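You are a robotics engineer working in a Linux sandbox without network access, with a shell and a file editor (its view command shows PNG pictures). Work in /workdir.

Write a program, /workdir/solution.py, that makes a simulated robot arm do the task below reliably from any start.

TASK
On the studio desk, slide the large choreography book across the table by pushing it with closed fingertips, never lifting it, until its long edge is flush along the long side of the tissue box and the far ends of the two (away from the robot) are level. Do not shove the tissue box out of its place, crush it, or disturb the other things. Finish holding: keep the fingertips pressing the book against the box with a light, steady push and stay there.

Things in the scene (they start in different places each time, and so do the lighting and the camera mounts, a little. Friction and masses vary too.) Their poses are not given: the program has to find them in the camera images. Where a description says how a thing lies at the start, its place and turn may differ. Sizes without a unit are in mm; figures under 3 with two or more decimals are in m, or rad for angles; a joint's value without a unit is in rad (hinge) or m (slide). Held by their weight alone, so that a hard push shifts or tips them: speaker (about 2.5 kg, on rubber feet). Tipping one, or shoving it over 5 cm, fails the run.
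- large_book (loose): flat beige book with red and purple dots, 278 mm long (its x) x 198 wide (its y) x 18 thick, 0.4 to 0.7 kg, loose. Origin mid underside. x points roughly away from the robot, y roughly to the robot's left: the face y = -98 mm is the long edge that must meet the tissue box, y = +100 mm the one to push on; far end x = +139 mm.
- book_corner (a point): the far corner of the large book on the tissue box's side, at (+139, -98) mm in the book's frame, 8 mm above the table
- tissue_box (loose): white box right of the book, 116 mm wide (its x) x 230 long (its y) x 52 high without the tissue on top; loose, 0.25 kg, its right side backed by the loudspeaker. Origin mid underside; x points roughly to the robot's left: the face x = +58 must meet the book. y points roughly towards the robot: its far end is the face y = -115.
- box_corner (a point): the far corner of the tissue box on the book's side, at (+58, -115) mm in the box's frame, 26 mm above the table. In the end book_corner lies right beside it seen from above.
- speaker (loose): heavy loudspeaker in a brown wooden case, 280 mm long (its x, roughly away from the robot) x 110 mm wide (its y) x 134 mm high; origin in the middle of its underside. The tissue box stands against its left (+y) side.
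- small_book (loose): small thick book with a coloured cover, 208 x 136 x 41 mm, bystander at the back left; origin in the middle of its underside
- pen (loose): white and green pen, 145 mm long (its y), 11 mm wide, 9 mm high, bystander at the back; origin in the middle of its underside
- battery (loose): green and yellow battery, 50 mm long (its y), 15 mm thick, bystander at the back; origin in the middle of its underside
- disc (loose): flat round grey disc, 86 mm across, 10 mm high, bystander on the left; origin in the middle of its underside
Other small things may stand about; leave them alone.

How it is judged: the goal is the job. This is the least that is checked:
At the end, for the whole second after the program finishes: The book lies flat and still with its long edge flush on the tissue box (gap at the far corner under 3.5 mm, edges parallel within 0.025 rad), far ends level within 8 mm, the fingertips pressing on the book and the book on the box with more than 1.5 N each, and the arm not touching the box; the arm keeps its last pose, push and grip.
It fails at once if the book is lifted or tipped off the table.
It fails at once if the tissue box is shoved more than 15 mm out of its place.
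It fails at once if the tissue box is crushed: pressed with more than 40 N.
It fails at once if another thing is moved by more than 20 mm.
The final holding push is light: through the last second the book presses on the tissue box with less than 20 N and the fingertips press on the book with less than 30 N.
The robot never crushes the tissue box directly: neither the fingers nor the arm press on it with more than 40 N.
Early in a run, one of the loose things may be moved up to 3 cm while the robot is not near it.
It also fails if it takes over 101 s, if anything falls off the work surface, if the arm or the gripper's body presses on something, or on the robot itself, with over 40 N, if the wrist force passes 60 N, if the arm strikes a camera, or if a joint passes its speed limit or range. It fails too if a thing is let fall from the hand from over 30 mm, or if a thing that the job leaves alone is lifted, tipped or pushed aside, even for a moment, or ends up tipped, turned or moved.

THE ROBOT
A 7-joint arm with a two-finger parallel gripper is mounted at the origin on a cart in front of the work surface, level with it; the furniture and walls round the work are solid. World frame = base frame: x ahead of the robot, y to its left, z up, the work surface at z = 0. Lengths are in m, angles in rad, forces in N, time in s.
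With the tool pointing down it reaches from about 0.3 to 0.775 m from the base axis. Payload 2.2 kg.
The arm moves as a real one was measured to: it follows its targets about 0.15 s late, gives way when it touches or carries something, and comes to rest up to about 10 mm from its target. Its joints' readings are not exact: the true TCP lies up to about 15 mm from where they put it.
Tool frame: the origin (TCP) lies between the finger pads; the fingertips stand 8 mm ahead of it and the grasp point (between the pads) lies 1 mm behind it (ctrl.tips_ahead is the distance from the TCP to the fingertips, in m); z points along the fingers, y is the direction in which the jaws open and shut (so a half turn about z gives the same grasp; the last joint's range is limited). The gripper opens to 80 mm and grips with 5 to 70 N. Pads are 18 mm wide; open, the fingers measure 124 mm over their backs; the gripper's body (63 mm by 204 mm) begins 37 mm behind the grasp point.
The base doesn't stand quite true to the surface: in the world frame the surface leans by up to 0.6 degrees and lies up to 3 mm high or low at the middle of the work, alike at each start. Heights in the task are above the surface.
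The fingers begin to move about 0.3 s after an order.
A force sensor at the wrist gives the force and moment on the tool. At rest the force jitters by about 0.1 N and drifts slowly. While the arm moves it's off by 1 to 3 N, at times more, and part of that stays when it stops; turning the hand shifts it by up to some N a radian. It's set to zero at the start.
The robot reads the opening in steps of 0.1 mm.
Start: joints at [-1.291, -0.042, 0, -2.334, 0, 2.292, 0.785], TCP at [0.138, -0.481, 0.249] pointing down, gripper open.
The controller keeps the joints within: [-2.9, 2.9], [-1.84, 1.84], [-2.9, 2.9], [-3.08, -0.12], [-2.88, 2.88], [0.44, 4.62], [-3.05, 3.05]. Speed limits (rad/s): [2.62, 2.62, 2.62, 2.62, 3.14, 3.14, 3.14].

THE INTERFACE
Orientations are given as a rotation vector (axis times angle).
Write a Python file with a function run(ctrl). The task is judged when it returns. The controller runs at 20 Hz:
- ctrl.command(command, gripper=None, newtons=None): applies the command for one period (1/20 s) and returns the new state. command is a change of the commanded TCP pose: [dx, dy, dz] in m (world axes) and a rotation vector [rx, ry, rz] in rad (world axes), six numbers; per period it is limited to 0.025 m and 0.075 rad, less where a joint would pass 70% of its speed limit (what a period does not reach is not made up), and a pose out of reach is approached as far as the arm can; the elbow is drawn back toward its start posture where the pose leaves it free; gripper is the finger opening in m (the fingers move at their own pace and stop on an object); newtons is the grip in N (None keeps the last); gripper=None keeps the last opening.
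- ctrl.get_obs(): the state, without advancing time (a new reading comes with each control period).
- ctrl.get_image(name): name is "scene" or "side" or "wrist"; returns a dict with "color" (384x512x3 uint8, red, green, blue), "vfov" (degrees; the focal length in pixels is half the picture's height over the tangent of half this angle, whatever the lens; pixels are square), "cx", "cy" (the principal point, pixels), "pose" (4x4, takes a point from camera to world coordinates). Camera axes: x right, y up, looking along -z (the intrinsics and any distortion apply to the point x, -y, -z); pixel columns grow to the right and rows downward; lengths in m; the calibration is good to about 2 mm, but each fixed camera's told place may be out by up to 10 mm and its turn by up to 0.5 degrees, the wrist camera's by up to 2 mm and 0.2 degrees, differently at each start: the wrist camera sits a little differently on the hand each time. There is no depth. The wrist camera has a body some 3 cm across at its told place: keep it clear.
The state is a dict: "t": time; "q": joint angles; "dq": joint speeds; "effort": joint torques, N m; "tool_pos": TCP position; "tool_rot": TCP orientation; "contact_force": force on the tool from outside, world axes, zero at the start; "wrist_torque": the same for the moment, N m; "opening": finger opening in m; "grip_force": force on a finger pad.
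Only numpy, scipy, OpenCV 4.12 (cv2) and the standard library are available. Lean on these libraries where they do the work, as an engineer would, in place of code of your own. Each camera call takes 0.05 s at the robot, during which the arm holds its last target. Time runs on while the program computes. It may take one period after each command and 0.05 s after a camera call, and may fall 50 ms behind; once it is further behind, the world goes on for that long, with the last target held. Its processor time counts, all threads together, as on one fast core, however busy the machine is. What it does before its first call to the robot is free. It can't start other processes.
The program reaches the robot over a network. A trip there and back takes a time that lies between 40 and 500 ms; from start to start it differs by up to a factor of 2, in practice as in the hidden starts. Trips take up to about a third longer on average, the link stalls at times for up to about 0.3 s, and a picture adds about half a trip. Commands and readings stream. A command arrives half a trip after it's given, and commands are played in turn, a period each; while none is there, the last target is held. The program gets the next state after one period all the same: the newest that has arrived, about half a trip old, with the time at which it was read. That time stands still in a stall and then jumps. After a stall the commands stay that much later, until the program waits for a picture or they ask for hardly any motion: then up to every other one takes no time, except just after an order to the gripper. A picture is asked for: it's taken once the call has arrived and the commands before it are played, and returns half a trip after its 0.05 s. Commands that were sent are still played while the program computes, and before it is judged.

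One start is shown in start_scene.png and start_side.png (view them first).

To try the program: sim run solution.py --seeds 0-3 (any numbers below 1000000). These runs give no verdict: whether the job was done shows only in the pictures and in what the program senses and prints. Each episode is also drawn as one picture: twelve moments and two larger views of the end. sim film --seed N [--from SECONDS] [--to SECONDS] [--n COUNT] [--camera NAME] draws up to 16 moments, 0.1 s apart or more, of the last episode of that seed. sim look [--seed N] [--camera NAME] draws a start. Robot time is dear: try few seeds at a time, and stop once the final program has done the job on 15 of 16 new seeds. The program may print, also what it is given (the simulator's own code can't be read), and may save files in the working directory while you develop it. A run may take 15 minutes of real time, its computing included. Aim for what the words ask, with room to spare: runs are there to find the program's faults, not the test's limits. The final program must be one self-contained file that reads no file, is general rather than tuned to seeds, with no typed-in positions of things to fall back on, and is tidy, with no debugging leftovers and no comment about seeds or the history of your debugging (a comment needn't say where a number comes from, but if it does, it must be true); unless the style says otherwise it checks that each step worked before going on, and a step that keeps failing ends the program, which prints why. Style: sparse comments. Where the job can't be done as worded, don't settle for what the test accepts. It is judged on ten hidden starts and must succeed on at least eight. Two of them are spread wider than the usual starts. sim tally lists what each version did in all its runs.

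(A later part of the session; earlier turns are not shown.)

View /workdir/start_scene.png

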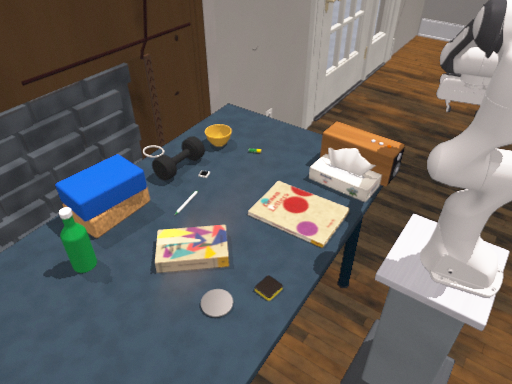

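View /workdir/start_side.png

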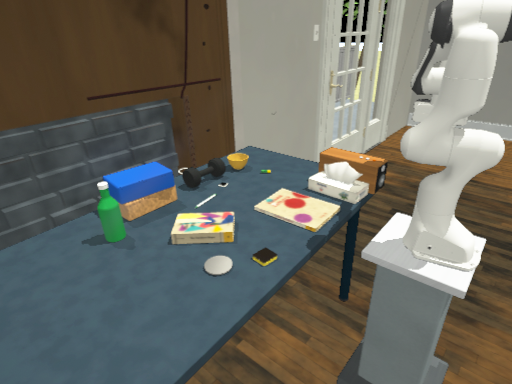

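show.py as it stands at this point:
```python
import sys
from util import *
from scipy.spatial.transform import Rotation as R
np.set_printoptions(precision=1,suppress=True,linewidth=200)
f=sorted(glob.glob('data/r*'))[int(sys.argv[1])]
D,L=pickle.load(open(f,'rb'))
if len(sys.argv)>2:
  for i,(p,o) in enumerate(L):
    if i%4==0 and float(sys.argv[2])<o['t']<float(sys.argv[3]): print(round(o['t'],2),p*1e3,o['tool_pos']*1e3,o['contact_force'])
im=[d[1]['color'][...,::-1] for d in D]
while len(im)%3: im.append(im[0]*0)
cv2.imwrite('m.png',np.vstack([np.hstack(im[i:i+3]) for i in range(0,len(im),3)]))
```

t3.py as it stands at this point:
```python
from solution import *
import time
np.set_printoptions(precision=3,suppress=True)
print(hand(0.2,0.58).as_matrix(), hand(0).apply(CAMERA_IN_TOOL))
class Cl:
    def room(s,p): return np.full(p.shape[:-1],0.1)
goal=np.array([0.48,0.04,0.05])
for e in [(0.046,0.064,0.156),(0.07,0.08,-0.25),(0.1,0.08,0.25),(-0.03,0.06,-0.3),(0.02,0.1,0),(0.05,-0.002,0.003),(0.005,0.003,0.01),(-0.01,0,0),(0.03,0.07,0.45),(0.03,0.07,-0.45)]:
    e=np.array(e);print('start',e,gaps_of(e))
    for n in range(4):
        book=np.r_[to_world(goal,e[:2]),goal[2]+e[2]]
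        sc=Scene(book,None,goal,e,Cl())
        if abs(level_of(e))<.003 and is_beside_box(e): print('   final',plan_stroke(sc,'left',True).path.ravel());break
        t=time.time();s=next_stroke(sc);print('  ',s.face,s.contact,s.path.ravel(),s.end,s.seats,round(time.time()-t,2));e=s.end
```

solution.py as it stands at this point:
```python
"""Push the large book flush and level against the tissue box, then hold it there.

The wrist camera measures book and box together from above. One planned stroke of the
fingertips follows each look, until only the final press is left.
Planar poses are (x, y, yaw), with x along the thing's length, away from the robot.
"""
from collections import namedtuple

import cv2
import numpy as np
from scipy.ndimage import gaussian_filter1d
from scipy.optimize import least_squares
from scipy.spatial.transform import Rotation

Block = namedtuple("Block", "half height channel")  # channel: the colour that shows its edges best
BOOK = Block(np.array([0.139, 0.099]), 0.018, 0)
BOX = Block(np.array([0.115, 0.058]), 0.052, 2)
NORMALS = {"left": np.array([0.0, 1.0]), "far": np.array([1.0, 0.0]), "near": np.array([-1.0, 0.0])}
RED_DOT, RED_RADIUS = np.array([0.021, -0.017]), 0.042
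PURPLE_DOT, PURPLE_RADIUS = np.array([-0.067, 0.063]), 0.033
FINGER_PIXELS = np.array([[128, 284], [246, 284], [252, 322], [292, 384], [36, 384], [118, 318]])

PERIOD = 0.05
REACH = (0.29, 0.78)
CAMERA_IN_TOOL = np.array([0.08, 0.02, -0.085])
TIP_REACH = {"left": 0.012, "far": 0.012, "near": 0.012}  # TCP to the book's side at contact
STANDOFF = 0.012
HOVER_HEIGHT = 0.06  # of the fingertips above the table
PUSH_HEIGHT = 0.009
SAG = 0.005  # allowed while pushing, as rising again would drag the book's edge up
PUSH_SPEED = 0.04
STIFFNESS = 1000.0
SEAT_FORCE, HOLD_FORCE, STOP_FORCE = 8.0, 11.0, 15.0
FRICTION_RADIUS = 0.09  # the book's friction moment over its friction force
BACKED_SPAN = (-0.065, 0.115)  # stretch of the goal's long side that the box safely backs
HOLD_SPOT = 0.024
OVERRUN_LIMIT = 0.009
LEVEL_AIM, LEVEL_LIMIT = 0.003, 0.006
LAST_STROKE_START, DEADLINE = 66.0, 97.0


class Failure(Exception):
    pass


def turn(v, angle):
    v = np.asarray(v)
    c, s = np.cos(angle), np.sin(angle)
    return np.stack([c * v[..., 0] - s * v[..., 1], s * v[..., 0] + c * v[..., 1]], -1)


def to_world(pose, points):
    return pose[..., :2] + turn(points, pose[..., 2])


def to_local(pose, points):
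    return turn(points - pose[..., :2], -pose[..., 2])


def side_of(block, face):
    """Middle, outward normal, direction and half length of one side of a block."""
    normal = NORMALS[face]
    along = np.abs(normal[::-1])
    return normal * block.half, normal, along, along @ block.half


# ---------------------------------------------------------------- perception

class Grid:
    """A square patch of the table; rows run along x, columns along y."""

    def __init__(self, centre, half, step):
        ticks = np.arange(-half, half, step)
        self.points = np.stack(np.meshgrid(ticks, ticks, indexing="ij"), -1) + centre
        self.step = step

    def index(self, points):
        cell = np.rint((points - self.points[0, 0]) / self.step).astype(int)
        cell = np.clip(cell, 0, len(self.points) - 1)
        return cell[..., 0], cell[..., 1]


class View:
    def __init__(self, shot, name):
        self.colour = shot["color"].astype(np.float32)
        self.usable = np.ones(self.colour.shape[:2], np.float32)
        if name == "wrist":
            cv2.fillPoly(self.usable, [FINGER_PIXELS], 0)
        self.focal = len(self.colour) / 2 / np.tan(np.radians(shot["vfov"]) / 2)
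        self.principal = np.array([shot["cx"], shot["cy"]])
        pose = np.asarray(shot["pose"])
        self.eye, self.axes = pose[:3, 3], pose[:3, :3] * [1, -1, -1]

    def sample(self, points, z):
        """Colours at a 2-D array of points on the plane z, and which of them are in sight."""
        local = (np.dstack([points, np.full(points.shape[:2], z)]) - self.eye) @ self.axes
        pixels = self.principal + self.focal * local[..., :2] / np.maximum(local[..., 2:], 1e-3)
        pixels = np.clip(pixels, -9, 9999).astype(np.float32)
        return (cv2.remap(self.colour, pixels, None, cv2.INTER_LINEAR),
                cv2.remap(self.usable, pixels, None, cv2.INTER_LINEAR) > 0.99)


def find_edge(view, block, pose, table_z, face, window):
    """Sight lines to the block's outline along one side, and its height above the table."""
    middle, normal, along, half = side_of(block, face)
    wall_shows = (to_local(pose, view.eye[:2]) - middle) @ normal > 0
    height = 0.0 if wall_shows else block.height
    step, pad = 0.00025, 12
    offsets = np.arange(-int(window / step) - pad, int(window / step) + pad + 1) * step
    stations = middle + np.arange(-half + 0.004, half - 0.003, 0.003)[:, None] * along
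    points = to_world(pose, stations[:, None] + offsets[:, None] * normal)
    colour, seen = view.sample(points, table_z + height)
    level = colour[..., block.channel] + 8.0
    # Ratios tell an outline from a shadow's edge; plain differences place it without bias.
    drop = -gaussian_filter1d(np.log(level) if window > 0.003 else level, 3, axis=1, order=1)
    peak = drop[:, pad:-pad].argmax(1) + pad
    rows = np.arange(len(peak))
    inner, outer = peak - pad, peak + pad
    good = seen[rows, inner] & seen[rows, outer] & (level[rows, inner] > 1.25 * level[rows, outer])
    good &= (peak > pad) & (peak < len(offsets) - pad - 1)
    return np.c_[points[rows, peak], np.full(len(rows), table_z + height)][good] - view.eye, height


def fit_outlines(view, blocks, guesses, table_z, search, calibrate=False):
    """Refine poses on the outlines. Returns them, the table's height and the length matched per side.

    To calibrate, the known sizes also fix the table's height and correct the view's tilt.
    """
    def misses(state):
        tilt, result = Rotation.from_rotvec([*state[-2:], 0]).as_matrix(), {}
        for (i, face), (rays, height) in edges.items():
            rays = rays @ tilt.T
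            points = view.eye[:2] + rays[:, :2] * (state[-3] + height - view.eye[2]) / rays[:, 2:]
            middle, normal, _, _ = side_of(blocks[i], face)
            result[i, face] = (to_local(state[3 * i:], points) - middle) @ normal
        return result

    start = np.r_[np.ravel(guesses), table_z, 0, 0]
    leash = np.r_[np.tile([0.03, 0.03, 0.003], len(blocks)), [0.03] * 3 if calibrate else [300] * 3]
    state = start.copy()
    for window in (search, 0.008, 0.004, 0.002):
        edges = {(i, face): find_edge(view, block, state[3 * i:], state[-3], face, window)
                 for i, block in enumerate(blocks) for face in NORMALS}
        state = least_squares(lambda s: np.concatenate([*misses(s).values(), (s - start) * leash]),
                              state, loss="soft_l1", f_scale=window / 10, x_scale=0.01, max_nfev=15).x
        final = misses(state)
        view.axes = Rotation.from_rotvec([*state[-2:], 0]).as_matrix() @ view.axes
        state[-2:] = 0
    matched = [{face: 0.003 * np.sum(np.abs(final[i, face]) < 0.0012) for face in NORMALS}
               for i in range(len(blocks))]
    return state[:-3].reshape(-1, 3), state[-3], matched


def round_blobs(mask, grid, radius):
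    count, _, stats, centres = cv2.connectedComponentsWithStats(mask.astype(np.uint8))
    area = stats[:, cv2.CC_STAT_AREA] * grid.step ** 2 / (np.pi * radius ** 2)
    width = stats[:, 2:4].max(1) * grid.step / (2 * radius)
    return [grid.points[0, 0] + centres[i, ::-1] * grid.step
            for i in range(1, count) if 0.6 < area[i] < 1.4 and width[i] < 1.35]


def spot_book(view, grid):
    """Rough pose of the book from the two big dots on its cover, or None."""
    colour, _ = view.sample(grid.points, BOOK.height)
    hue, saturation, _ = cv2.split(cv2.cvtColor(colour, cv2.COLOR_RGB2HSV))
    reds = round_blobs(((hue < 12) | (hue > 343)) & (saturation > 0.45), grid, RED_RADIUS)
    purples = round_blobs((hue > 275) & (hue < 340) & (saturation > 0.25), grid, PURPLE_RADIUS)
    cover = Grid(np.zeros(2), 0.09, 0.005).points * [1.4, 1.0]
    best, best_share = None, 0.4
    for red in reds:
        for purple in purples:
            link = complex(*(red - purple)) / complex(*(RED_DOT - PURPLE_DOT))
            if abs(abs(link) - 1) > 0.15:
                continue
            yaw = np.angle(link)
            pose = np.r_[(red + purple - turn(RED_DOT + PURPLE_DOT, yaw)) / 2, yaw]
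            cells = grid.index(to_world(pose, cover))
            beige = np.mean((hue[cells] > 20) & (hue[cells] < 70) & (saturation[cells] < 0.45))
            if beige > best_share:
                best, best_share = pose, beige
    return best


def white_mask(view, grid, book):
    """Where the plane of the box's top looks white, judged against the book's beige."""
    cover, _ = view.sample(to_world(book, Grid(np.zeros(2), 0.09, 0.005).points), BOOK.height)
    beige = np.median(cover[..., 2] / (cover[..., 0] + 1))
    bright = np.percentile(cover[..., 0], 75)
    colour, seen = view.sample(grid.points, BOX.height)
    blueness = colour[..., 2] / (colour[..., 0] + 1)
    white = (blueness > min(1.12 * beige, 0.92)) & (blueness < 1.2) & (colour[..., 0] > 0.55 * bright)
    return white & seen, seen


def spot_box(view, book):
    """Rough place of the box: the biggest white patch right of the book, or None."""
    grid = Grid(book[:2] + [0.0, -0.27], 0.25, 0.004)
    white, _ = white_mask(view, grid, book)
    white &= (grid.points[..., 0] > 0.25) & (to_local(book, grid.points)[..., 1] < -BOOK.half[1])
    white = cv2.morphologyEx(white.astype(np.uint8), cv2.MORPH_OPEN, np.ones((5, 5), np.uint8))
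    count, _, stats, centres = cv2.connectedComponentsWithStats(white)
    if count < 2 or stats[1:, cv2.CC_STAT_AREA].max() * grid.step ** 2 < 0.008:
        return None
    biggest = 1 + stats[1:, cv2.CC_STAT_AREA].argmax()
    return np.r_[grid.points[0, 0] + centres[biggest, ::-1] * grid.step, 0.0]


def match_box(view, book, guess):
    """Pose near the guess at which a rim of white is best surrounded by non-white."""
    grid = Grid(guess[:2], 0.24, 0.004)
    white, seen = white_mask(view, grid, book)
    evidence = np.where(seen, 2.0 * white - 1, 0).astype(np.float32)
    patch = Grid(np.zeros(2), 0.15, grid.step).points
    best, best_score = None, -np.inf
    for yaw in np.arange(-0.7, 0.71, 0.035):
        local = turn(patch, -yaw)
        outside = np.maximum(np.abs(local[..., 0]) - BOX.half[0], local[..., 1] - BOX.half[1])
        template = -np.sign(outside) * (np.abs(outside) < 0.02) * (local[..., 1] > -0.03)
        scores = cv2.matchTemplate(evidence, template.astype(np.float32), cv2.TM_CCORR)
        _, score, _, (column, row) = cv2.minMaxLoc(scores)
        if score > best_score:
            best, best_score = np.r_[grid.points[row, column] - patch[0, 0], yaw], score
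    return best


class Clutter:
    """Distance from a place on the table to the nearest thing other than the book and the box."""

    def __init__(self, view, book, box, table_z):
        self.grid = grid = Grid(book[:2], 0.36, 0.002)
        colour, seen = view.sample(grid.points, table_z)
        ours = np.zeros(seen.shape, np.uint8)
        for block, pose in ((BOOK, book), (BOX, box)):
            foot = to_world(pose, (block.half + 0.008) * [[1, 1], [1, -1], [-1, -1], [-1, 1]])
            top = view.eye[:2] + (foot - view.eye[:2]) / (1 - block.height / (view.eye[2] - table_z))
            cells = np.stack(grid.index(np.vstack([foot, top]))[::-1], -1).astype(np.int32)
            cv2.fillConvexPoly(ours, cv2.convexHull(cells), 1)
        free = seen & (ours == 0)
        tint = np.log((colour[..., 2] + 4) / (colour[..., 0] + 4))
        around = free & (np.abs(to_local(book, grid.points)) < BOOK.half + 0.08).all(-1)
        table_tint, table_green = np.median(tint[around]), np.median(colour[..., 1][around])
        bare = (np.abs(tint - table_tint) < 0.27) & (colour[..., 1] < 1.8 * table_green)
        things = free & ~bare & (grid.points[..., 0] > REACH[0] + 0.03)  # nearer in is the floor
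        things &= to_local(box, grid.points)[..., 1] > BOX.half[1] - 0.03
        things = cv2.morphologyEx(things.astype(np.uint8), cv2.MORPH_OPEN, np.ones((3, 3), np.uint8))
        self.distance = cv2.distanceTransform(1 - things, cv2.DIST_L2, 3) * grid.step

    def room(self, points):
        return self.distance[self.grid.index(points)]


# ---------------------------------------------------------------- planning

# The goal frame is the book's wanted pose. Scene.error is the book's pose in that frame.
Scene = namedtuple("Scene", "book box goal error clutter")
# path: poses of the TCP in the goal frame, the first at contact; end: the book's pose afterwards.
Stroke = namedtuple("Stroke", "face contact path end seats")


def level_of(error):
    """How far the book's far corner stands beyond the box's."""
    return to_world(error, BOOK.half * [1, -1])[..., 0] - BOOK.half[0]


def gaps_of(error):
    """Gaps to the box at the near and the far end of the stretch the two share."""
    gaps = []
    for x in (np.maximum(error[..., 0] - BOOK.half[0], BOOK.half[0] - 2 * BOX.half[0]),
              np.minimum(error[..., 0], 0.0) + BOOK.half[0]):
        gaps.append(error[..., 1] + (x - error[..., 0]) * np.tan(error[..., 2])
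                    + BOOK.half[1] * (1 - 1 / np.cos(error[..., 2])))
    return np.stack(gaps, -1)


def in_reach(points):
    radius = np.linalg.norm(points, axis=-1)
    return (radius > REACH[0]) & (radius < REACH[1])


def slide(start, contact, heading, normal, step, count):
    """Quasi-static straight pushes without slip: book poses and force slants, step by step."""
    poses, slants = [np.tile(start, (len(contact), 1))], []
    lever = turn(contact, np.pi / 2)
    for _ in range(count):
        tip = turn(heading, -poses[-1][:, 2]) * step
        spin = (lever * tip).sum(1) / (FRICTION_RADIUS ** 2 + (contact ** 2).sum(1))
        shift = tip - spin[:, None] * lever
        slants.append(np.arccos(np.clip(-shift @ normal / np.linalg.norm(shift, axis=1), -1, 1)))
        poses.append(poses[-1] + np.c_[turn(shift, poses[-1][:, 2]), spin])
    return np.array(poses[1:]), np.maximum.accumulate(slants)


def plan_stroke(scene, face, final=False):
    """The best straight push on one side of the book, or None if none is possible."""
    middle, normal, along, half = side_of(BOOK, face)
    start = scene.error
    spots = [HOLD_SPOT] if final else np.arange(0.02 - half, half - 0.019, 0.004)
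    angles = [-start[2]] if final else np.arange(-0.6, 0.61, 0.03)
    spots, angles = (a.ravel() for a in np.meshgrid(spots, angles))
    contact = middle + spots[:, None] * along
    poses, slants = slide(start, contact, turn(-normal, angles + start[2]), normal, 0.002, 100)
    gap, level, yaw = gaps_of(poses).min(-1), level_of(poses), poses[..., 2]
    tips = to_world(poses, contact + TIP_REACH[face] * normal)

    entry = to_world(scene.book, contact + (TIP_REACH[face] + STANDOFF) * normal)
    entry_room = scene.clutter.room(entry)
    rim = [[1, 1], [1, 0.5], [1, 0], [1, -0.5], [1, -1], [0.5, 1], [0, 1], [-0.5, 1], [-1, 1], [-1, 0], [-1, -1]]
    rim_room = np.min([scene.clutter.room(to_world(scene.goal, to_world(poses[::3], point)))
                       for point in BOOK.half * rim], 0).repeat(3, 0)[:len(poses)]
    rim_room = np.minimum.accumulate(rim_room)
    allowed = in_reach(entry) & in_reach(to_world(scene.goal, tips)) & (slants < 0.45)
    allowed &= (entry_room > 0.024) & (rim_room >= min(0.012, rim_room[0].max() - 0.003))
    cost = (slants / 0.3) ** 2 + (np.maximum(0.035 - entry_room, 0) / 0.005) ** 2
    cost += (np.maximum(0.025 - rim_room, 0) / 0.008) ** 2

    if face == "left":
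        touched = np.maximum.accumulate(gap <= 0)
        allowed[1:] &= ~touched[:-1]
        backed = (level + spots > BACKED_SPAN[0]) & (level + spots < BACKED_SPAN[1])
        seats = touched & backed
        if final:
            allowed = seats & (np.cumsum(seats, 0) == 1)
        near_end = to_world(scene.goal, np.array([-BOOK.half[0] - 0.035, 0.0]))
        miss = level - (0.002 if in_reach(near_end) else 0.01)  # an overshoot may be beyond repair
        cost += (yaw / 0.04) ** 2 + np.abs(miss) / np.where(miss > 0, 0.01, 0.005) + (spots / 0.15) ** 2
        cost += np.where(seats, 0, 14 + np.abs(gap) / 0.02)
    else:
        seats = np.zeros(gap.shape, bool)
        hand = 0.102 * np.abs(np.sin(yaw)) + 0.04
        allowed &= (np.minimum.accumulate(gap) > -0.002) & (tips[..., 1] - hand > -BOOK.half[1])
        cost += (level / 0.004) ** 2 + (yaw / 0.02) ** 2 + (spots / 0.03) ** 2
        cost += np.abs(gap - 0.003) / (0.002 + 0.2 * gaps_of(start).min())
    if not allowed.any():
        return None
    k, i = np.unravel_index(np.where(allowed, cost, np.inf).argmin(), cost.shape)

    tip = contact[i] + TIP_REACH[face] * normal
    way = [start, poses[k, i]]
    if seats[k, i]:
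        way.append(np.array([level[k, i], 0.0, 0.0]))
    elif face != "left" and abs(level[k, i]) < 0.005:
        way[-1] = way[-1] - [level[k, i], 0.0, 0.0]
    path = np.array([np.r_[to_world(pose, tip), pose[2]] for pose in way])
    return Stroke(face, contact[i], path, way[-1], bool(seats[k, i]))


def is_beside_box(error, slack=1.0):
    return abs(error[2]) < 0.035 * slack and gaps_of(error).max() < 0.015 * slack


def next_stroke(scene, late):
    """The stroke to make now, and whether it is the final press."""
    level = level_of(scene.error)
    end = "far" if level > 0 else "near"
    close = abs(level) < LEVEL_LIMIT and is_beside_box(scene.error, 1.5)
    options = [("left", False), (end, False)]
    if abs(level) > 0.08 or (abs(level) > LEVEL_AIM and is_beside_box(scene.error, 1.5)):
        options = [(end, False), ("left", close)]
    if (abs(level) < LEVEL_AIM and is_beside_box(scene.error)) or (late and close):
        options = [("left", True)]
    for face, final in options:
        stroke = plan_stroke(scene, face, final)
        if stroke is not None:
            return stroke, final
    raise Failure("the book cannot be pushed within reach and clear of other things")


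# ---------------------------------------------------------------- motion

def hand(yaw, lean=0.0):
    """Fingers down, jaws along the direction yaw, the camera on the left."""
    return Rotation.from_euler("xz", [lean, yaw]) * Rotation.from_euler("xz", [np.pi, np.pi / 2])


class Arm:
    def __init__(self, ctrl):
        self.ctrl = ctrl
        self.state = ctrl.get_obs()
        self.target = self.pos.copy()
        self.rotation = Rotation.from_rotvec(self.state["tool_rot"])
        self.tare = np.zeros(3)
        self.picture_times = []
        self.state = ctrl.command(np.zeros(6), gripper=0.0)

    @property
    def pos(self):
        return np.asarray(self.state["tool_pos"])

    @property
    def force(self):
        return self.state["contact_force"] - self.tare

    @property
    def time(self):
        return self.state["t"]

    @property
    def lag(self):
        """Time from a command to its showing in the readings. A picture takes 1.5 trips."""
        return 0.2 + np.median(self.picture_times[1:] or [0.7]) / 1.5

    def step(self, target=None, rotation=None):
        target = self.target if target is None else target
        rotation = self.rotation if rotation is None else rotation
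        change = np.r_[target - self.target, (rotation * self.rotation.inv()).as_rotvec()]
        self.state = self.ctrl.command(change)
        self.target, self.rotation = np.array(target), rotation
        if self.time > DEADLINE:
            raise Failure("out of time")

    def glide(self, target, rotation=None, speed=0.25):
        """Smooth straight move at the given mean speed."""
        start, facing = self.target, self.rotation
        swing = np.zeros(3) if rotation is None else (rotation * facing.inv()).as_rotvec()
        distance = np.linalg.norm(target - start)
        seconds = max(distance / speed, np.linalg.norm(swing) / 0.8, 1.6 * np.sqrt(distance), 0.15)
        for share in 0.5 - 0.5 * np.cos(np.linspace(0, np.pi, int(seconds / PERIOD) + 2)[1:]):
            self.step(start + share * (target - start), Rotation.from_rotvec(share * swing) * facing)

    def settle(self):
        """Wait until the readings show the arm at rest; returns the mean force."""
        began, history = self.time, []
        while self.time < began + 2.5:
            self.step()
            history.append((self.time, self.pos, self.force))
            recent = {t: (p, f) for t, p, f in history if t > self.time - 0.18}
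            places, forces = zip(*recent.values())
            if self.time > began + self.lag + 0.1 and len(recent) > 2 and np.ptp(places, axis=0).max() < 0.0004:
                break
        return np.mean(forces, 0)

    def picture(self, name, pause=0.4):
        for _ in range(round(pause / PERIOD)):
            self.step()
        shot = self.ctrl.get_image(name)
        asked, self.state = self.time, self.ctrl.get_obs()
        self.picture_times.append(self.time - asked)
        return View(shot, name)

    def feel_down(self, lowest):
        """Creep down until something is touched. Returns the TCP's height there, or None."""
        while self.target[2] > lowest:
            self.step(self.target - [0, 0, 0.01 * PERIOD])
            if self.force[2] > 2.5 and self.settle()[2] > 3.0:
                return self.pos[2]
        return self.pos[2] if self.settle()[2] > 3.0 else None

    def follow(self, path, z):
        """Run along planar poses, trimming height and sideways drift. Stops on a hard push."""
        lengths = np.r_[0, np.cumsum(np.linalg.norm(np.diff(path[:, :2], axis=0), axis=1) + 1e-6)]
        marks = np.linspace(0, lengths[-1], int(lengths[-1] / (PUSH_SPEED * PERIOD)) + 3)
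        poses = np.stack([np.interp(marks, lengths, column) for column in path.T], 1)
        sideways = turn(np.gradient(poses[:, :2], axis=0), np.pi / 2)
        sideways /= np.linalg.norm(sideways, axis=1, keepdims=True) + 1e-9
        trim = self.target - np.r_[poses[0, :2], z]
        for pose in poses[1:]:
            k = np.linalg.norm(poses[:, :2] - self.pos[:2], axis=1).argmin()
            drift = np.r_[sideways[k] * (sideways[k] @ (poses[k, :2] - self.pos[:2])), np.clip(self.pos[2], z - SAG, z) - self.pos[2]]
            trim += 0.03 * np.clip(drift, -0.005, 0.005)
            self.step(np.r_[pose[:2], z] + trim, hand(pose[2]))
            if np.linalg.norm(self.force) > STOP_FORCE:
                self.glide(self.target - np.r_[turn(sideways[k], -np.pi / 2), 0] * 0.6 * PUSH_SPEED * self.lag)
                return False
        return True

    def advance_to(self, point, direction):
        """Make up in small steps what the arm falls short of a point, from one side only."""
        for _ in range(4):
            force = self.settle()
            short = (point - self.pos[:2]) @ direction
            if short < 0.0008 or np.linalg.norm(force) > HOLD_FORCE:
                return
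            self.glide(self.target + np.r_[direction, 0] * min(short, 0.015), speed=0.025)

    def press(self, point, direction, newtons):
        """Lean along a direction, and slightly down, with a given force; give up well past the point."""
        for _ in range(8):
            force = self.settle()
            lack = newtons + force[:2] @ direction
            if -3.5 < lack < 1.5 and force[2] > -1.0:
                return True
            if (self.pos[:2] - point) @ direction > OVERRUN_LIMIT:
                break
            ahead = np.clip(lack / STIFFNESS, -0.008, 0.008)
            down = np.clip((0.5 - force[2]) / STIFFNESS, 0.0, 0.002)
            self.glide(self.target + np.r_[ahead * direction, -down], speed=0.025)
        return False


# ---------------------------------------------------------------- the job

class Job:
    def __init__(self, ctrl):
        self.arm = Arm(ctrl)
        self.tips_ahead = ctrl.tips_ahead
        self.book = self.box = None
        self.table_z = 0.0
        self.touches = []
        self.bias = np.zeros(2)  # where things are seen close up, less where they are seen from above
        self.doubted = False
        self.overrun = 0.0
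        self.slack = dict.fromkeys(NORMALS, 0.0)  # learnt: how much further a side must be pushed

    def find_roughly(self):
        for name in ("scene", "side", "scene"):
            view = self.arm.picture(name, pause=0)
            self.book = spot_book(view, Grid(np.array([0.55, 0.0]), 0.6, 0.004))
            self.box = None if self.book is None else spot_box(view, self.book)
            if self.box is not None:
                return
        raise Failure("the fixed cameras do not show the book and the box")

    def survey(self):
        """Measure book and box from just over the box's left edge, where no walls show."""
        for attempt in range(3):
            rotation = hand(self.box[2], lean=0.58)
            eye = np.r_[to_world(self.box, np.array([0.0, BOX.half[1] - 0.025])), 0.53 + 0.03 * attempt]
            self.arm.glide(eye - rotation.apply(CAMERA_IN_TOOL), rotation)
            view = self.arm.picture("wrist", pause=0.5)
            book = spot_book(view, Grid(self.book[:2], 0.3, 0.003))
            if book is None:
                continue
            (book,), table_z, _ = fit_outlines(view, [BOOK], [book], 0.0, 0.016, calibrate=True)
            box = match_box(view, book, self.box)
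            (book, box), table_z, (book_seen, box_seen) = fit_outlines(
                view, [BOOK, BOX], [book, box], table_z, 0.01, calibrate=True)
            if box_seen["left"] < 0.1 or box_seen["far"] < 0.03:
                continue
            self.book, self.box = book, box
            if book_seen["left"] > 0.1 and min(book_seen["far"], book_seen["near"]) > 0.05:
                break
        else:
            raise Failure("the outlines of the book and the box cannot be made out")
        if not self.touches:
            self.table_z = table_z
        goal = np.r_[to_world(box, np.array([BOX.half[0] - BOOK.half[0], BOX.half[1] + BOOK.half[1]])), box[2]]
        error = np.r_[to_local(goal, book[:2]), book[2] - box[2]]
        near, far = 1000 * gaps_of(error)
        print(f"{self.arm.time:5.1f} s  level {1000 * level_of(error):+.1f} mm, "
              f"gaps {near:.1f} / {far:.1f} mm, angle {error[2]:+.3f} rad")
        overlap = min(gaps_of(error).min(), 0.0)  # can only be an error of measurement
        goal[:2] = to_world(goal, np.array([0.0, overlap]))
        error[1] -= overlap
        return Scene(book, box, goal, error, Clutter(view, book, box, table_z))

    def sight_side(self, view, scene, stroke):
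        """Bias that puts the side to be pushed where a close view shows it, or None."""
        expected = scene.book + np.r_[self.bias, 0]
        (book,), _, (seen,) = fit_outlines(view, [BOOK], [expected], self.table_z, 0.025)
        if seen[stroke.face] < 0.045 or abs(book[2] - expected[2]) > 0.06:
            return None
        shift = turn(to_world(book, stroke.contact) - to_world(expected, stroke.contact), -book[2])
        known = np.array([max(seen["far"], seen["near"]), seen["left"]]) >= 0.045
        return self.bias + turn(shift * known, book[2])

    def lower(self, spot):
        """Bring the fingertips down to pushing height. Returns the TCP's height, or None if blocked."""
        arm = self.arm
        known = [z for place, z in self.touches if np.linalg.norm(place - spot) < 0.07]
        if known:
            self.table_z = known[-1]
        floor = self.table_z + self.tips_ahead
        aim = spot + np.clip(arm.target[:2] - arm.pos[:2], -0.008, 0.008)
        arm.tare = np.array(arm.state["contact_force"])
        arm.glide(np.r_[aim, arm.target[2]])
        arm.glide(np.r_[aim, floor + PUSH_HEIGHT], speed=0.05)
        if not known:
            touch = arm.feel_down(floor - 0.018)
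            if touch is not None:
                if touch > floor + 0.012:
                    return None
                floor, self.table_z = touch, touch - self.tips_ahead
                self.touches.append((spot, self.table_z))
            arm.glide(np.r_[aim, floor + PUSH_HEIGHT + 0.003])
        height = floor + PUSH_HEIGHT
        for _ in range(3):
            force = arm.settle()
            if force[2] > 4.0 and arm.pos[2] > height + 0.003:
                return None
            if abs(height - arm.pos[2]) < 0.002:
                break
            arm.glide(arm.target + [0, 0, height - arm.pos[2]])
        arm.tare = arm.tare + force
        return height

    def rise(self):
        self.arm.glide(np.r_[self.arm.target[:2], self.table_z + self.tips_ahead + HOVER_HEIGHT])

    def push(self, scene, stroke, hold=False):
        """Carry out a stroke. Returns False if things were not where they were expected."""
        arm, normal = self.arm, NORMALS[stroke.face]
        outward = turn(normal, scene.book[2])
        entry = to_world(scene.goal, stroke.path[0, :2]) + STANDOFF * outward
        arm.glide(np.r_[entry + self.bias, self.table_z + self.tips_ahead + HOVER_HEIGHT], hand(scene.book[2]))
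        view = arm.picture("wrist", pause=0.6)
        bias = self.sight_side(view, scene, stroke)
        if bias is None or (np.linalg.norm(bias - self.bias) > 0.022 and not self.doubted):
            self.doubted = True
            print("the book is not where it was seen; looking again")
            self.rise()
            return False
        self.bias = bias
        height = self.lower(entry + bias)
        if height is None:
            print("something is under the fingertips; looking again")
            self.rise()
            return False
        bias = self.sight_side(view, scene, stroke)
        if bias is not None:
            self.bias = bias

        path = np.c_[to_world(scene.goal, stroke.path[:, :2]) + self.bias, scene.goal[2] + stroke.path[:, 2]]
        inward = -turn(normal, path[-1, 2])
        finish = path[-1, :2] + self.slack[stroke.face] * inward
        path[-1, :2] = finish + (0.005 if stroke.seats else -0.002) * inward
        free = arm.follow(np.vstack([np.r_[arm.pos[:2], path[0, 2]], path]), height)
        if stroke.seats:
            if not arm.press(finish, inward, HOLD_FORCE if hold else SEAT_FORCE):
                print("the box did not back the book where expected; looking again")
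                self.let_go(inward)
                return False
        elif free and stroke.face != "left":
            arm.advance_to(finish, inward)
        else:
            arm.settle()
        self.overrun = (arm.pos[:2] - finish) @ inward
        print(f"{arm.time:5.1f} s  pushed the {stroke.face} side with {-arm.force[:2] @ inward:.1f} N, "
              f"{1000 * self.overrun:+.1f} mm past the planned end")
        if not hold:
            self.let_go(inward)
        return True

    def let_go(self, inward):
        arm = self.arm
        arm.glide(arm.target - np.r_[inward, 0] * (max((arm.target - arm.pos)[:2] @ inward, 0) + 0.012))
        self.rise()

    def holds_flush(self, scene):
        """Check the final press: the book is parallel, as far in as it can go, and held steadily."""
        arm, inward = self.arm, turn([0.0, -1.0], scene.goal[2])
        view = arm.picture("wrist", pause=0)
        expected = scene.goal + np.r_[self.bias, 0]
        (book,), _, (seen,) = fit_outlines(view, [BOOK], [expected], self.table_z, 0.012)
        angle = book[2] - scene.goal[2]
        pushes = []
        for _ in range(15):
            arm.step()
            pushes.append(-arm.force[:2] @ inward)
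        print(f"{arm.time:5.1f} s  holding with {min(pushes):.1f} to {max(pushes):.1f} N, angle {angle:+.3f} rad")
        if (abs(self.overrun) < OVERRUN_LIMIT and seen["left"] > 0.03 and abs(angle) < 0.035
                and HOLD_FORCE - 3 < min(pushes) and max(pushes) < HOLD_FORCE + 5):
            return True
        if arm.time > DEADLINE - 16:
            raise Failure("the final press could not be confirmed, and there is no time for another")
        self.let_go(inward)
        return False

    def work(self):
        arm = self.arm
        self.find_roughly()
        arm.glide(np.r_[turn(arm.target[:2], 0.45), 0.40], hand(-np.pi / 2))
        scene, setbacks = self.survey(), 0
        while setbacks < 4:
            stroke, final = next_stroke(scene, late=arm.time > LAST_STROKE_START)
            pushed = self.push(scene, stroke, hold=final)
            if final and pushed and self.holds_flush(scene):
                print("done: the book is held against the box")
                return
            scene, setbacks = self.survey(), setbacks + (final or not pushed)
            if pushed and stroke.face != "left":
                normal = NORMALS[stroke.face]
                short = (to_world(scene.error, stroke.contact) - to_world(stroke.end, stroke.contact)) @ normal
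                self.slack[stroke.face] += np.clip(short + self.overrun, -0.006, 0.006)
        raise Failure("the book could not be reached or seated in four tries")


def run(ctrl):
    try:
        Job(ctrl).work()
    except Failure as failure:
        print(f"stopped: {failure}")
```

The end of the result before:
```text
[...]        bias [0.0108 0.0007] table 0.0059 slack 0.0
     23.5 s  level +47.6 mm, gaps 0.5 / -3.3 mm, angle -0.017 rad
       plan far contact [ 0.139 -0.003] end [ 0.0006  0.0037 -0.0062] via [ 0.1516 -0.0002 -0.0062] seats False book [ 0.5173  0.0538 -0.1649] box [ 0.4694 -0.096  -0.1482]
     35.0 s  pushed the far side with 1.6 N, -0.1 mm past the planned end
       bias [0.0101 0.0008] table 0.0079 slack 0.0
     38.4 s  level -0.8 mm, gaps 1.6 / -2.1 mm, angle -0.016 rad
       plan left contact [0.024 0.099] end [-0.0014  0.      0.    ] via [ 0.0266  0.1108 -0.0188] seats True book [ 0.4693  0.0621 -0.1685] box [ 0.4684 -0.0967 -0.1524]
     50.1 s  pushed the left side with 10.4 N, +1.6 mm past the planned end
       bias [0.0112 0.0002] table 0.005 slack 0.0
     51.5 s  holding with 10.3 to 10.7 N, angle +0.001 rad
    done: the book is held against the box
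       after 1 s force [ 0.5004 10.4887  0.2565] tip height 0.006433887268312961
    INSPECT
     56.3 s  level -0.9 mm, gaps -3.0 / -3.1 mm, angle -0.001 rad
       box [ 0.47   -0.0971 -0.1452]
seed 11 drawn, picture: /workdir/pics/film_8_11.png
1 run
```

```bash
cd /workdir; python3 show.py -2; cat > t5.py <<'E'
from solution import *
import pickle,glob,time
np.set_printoptions(precision=4,suppress=True,linewidth=200)
D,L=pickle.load(open(sorted(glob.glob('data/r*'))[-2],'rb'))
v=View(D[4][1],'wrist'); g=np.array([ 0.4502+.0109,  0.1199+.0018, -0.1   ])
print(fit_outlines(v,[BOOK],[g],0.0055,0.025))
r,h=find_edge(v,BOOK,g,0.0055,'far',0.025); print(to_local(g,r[:,:2]+v.eye[:2]).T,h)
E
python3 t5.py
```

View /workdir/m.png

```text
(array([[0.4443, 0.1208, 0.1418]]), np.float64(0.005499991254171255), [{'left': np.float64(0.0), 'far': np.float64(0.069), 'near': np.float64(0.006)}])
[[ 0.142   0.1413  0.1405  0.1398]
 [-0.065  -0.062  -0.059  -0.056 ]] 0.018
```

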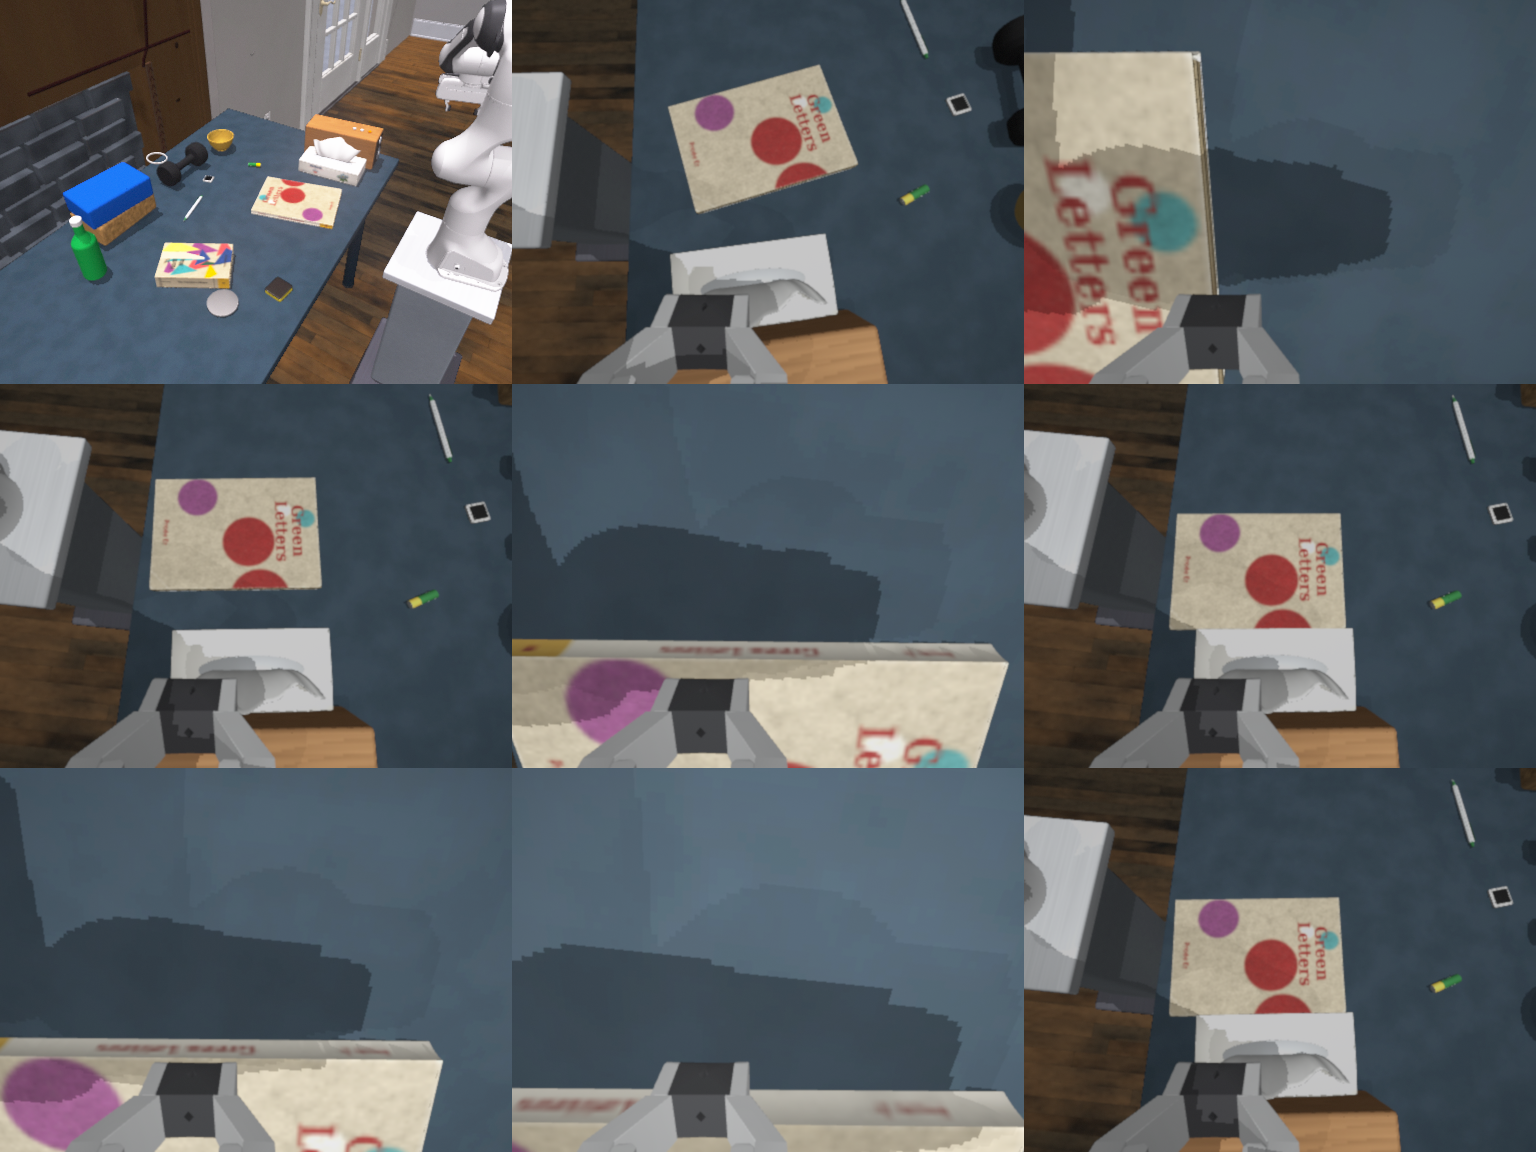

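```bash
cd /workdir; python3 show.py -3; sed -i 's/\[-2\]/[-3]/' t5.py; python3 t5.py; python3 -c "
import cv2;m=cv2.imread('m.png');cv2.imwrite('m.png',m[:768])"
```

View /workdir/m.png

```text
(array([[ 0.4563,  0.1218, -0.0378]]), np.float64(0.005500000408804506), [{'left': np.float64(0.0), 'far': np.float64(0.08700000000000001), 'near': np.float64(0.0)}])
[[ 0.1355  0.1355  0.1355  0.1355  0.1355  0.1355  0.1355  0.1355  0.1353  0.1352  0.1352  0.1353  0.1353  0.1352  0.1353  0.1353  0.1352  0.135   0.135   0.135   0.135   0.1353  0.135   0.135
   0.1347  0.1348  0.1347  0.1318  0.1317  0.1347  0.1295  0.1295  0.1295  0.1295  0.1345  0.1315  0.1347  0.1293  0.1292  0.1293  0.129   0.1292  0.1343]
 [-0.035  -0.032  -0.029  -0.026  -0.023  -0.02   -0.017  -0.014  -0.011  -0.008  -0.005  -0.002   0.001   0.004   0.007   0.01    0.013   0.016   0.019   0.022   0.025   0.028   0.031   0.034
   0.04    0.043   0.046   0.049   0.052   0.055   0.058   0.061   0.064   0.067   0.07    0.073   0.076   0.079   0.082   0.085   0.088   0.091   0.094 ]] 0.0
```

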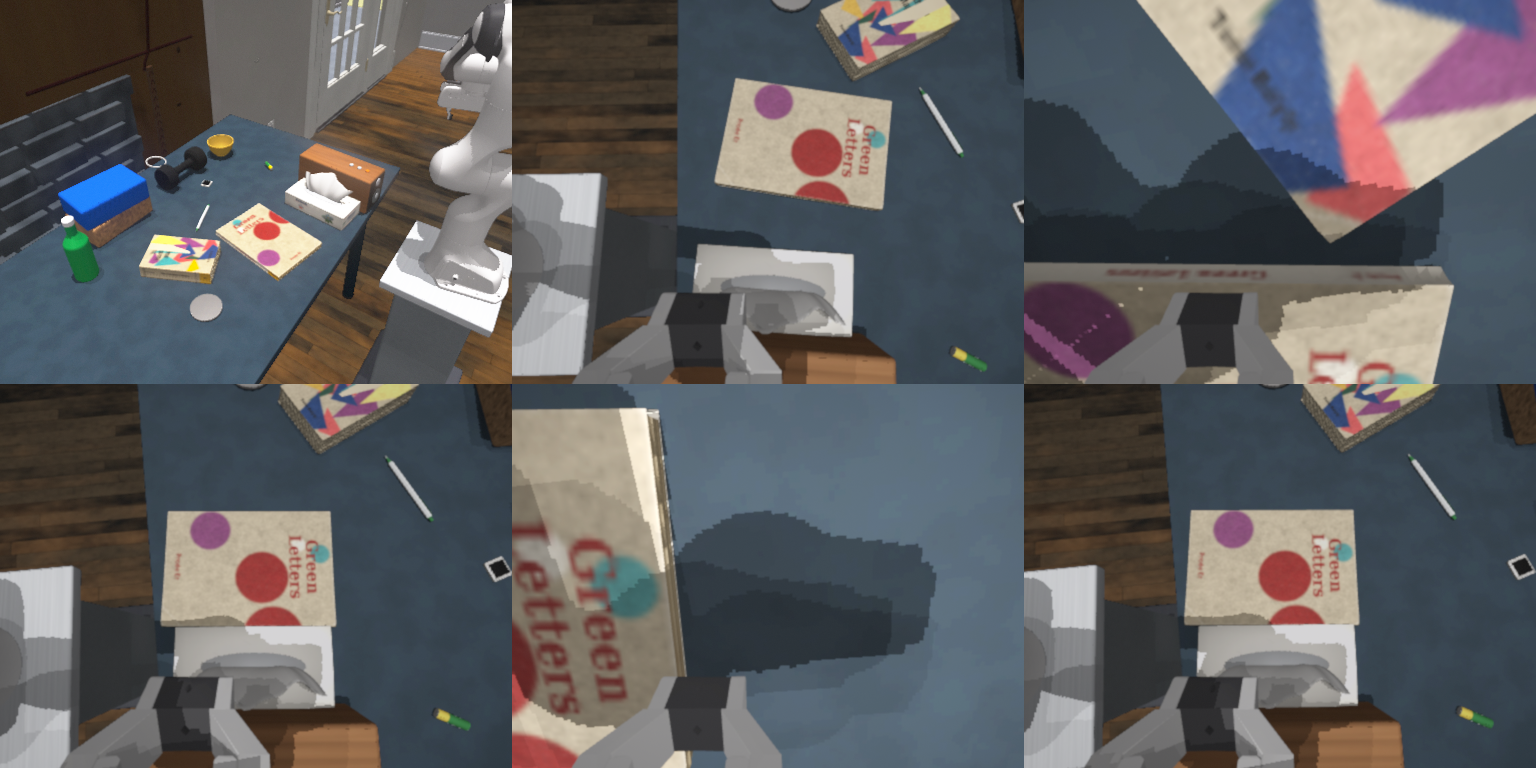

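```bash
cd /workdir; python3 - <<'E'
s=open('solution.py').read()
def rep(a,b):
    global s
    assert s.count(a)==1,(s.count(a),a)
    s=s.replace(a,b)
a=s.index("    level = colour[..., block.channel]"); b=s.index("    good &= (peak > pad)")
s=s[:a]+'''    if wall_shows:
        # Walls are striped and may be as dark as the table, so go by the table's tint.
        tint = tint_of(colour)
        table_tint = np.median(tint[:, -1][seen[:, -1]]) if seen[:, -1].any() else 0.0
        bare = np.abs(tint - table_tint) < 0.25
        level = np.exp(np.clip(table_tint - tint, 0.0, 0.5))
        drop = -gaussian_filter1d(level, 3, axis=1, order=1) * np.roll(bare, -6, 1) * np.roll(bare, -pad, 1)
    else:
        # Ratios tell an outline from a shadow's edge; plain differences place it without bias.
        level = colour[..., block.channel] + 8.0
        drop = -gaussian_filter1d(np.log(level) if window > 0.003 else level, 3, axis=1, order=1)
    peak = drop[:, pad:-pad].argmax(1) + pad
    rows = np.arange(len(peak))
    inner, outer = peak - pad, peak + pad
    good = seen[rows, inner] & seen[rows, outer] & (level[rows, inner] > 1.2 * level[rows, outer])
'''+s[b:]
rep("def find_edge(",'''def tint_of(colour):
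    """Blue against red; much the same in light and in shadow."""
    return np.log((colour[..., 2] + 4) / (colour[..., 0] + 4))


def find_edge(''')
rep("        tint = np.log((colour[..., 2] + 4) / (colour[..., 0] + 4))\n        around","        tint = tint_of(colour)\n        around")
rep('''        if bias is None or (np.linalg.norm(bias - self.bias) > 0.022 and not self.doubted):
''','''        if not self.doubted and (bias is None or np.linalg.norm(bias - self.bias) > 0.022):
''')
rep('''        self.bias = bias
        height = self.lower(entry + bias)
''','''        if bias is not None:
            self.bias = bias
        height = self.lower(entry + self.bias)
''')
rep("        bias = self.sight_side(view, scene, stroke)\n        if bias is not None:\n            self.bias = bias\n\n        path","        self.doubted = False\n        bias = self.sight_side(view, scene, stroke)  # again, with the table's height as felt\n        if bias is not None:\n            self.bias = bias\n\n        path")
rep("spots = [HOLD_SPOT] if final else np.arange(","spots = np.arange(")
rep("+ (spots / 0.15) ** 2\n","\n")
rep("0.01, 0.005) \n","0.01, 0.005)\n")
rep("        cost += np.where(seats, 0, 14 + np.abs(gap) / 0.02)\n",'''        cost += np.where(seats, 0, 14 + np.abs(gap) / 0.02)
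        # Pressed too near the corner that touches first, the book jams before it is flush.
        best_spot = MID_SPAN + np.clip(2.5 * yaw, -0.04, 0.04)
        cost += ((level + spots - best_spot) / (0.01 if is_beside_box(start, 2) else 0.1)) ** 2
''')
rep("HOLD_SPOT = 0.024\n","MID_SPAN = BOOK.half[0] - BOX.half[0]\nFLUSH_OVERLAP = 0.003  # the fitted outlines overlap by this much when the two touch\n")
a=s.index("def is_beside_box"); b=s.index("def next_stroke")
s=s[:a]+s[b:]
rep("def in_reach(",'''def is_beside_box(error, slack=1.0):
    return abs(error[2]) < 0.025 * slack and gaps_of(error).max() < 0.012 * slack


def in_reach(''')
rep("abs(level) > LEVEL_AIM and is_beside_box(scene.error, 1.5)","abs(level) > LEVEL_AIM and is_beside_box(scene.error, 2)")
rep("np.array([BOX.half[0] - BOOK.half[0], BOX.half[1] + BOOK.half[1]])), box[2]]","np.array([-MID_SPAN, BOX.half[1] + BOOK.half[1] - FLUSH_OVERLAP])), box[2]]")
open('solution.py','w').write(s)
E
cat > t5.py <<'E'
from solution import *
import pickle,glob,time
np.set_printoptions(precision=4,suppress=True,linewidth=200)
for f in sorted(glob.glob('data/r*')):
  D,L=pickle.load(open(f,'rb'));print(f)
  for n,im,o in D:
    if n!='wrist': continue
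    v=View(im,n)
    if im['pose'][2,3]>0.4:
        b=spot_book(v,Grid(np.array([.5,.05]),0.3,0.003)); (b,),z,m=fit_outlines(v,[BOOK],[b],0,.016,True)
        (b,x),z,m=fit_outlines(v,[BOOK,BOX],[b,match_box(v,b,b+[0,-.2,0])],z,.01,True)
        print(' over',round(b[2]-x[2],4),np.array([list(k.values()) for k in m]).ravel())
    else:
        r=[fit_outlines(View(im,n),[BOOK],[b+d],z,0.025) for d in ([0,0,0],[.018,.012,0],[-0.005,-.012,0.01])]
        print('   close h=%.2f'%v.eye[2],[q[0][0]-b for q in r],np.array(list(r[0][2][0].values())))
E
python3 t5.py; python3 t3.py 2>&1 | tail -3
```

```text
data/r17992227105.pkl
 over -0.1529 [0.273 0.192 0.192 0.225 0.105 0.036]
   close h=0.14 [array([ 0.0106, -0.0008, -0.0031]), array([ 0.0106, -0.0008, -0.0031]), array([ 0.0106, -0.0008, -0.0031])] [0.231 0.054 0.   ]
 over -0.002 [0.273 0.189 0.192 0.225 0.09  0.066]
   close h=0.15 [array([ 0.0091, -0.0003, -0.0019]), array([ 0.0091, -0.0003, -0.0022]), array([ 0.0091, -0.0003, -0.0022])] [0.165 0.045 0.   ]
   close h=0.10 [array([-0.    , -0.0002, -0.0032]), array([ 0.0172, -0.0025, -0.0033]), array([-0.0042,  0.0004, -0.0029])] [0.117 0.    0.   ]
 over 0.0003 [0.273 0.189 0.192 0.219 0.105 0.063]
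data/r17992227230.pkl
 over -0.1475 [0.273 0.192 0.192 0.225 0.105 0.039]
   close h=0.14 [array([0.0065, 0.0033, 0.0009]), array([ 0.0179,  0.0032, -0.    ]), array([0.0065, 0.0033, 0.0009])] [0.219 0.06  0.   ]
 over -0.0029 [0.273 0.189 0.192 0.225 0.099 0.066]
   close h=0.14 [array([0.0049, 0.0005, 0.0065]), array([0.0035, 0.0112, 0.006 ]), array([ 0.0052, -0.0028,  0.0062])] [0.   0.12 0.  ]
 over 0.0004 [0.273 0.189 0.189 0.219 0.108 0.063]
   close h=0.14 [array([0.0107, 0.0049, 0.0021]), array([0.0107, 0.0049, 0.0021]), array([0.0107, 0.0049, 0.0021])] [0.201 0.048 0.   ]
   close h=0.10 [array([-0.0002,  0.0017,  0.0105]), array([0.0187, 0.0043, 0.0097]), array([-0.0058,  0.001 ,  0.0103])] [0.117 0.    0.   ]
 over -0.0026 [0.273 0.189 0.189 0.222 0.102 0.06 ]
data/r17992228597.pkl
 over -0.0953 [0.273 0.189 0.192 0.225 0.111 0.054]
   close h=0.16 [array([ 0.011 ,  0.0019, -0.0045]), array([ 0.0111,  0.0019, -0.0046]), array([ 0.0111,  0.0019, -0.0045])] [0.234 0.066 0.   ]
 over -0.0126 [0.273 0.192 0.192 0.225 0.108 0.054]
   close h=0.16 [array([ 0.0065, -0.0024,  0.0082]), array([0.0078, 0.0125, 0.0075]), array([ 0.0054, -0.0125,  0.0072])] [0.048 0.129 0.   ]
 over -0.0141 [0.273 0.192 0.192 0.225 0.105 0.057]
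   close h=0.16 [array([ 0.0056, -0.0028,  0.008 ]), array([0.007 , 0.0125, 0.007 ]), array([ 0.0047, -0.0125,  0.0073])] [0.048 0.129 0.   ]
 over -0.0152 [0.273 0.192 0.192 0.225 0.09  0.057]
   close h=0.16 [array([ 0.0035, -0.0028,  0.0077]), array([0.0049, 0.0126, 0.0065]), array([ 0.0025, -0.0125,  0.0063])] [0.048 0.126 0.   ]
 over -0.0144 [0.273 0.192 0.192 0.225 0.102 0.057]
   close h=0.16 [array([ 0.0048, -0.0029,  0.0073]), array([0.0063, 0.0125, 0.0066]), array([ 0.0039, -0.0125,  0.0066])] [0.048 0.129 0.   ]
 over -0.0157 [0.273 0.192 0.189 0.225 0.099 0.057]
data/r17992228664.pkl
 over 0.1701 [0.273 0.192 0.192 0.225 0.105 0.039]
   close h=0.16 [array([ 0.0078, -0.0032,  0.0067]), array([0.0038, 0.0101, 0.006 ]), array([ 0.0078, -0.0032,  0.0075])] [0.063 0.12  0.   ]
 over -0.0023 [0.273 0.192 0.192 0.225 0.102 0.051]
   close h=0.16 [array([0.0075, 0.0035, 0.0039]), array([0.0075, 0.0035, 0.0038]), array([0.0075, 0.0035, 0.0039])] [0.267 0.072 0.   ]
 over -0.0049 [0.273 0.189 0.192 0.207 0.096 0.051]
   close h=0.16 [array([0.0098, 0.0017, 0.0047]), array([0.0098, 0.0017, 0.0047]), array([0.0098, 0.0018, 0.0046])] [0.237 0.06  0.   ]
   close h=0.10 [array([ 0.    , -0.0002,  0.0109]), array([0.0186, 0.002 , 0.0105]), array([-0.0057, -0.0009,  0.0113])] [0.117 0.    0.   ]
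 over 0.0023 [0.273 0.189 0.192 0.21  0.099 0.048]
data/r17992229227.pkl
 over 0.0071 [0.273 0.192 0.192 0.225 0.099 0.066]
   close h=0.16 [array([ 0.0119, -0.0003, -0.0052]), array([ 0.0119, -0.0003, -0.0053]), array([ 0.0119, -0.0003, -0.0052])] [0.249 0.063 0.   ]
 over -0.0165 [0.273 0.192 0.192 0.225 0.09  0.054]
   close h=0.16 [array([ 0.0082, -0.0008,  0.0073]), array([0.0105, 0.0128, 0.0069]), array([ 0.0063, -0.0129,  0.0078])] [0.    0.132 0.   ]
 over -0.0159 [0.273 0.192 0.192 0.225 0.093 0.054]
   close h=0.16 [array([ 0.0116, -0.0003, -0.0008]), array([ 0.0116, -0.0003, -0.0008]), array([ 0.0116, -0.0003, -0.001 ])] [0.246 0.069 0.   ]
   close h=0.10 [array([-0.0004, -0.0025,  0.0169]), array([ 0.017 , -0.0052,  0.0164]), array([-0.0041, -0.002 ,  0.0171])] [0.129 0.    0.   ]
 over -0.0006 [0.273 0.189 0.192 0.225 0.108 0.051]
    t=time.time();s=next_stroke(sc);print('  ',s.face,s.contact,s.path.ravel(),s.end,s.seats,round(time.time()-t,2));e=s.end
                    ~~~~~~~~~~~^^^^
TypeError: next_stroke() missing 1 required positional argument: 'late'
```

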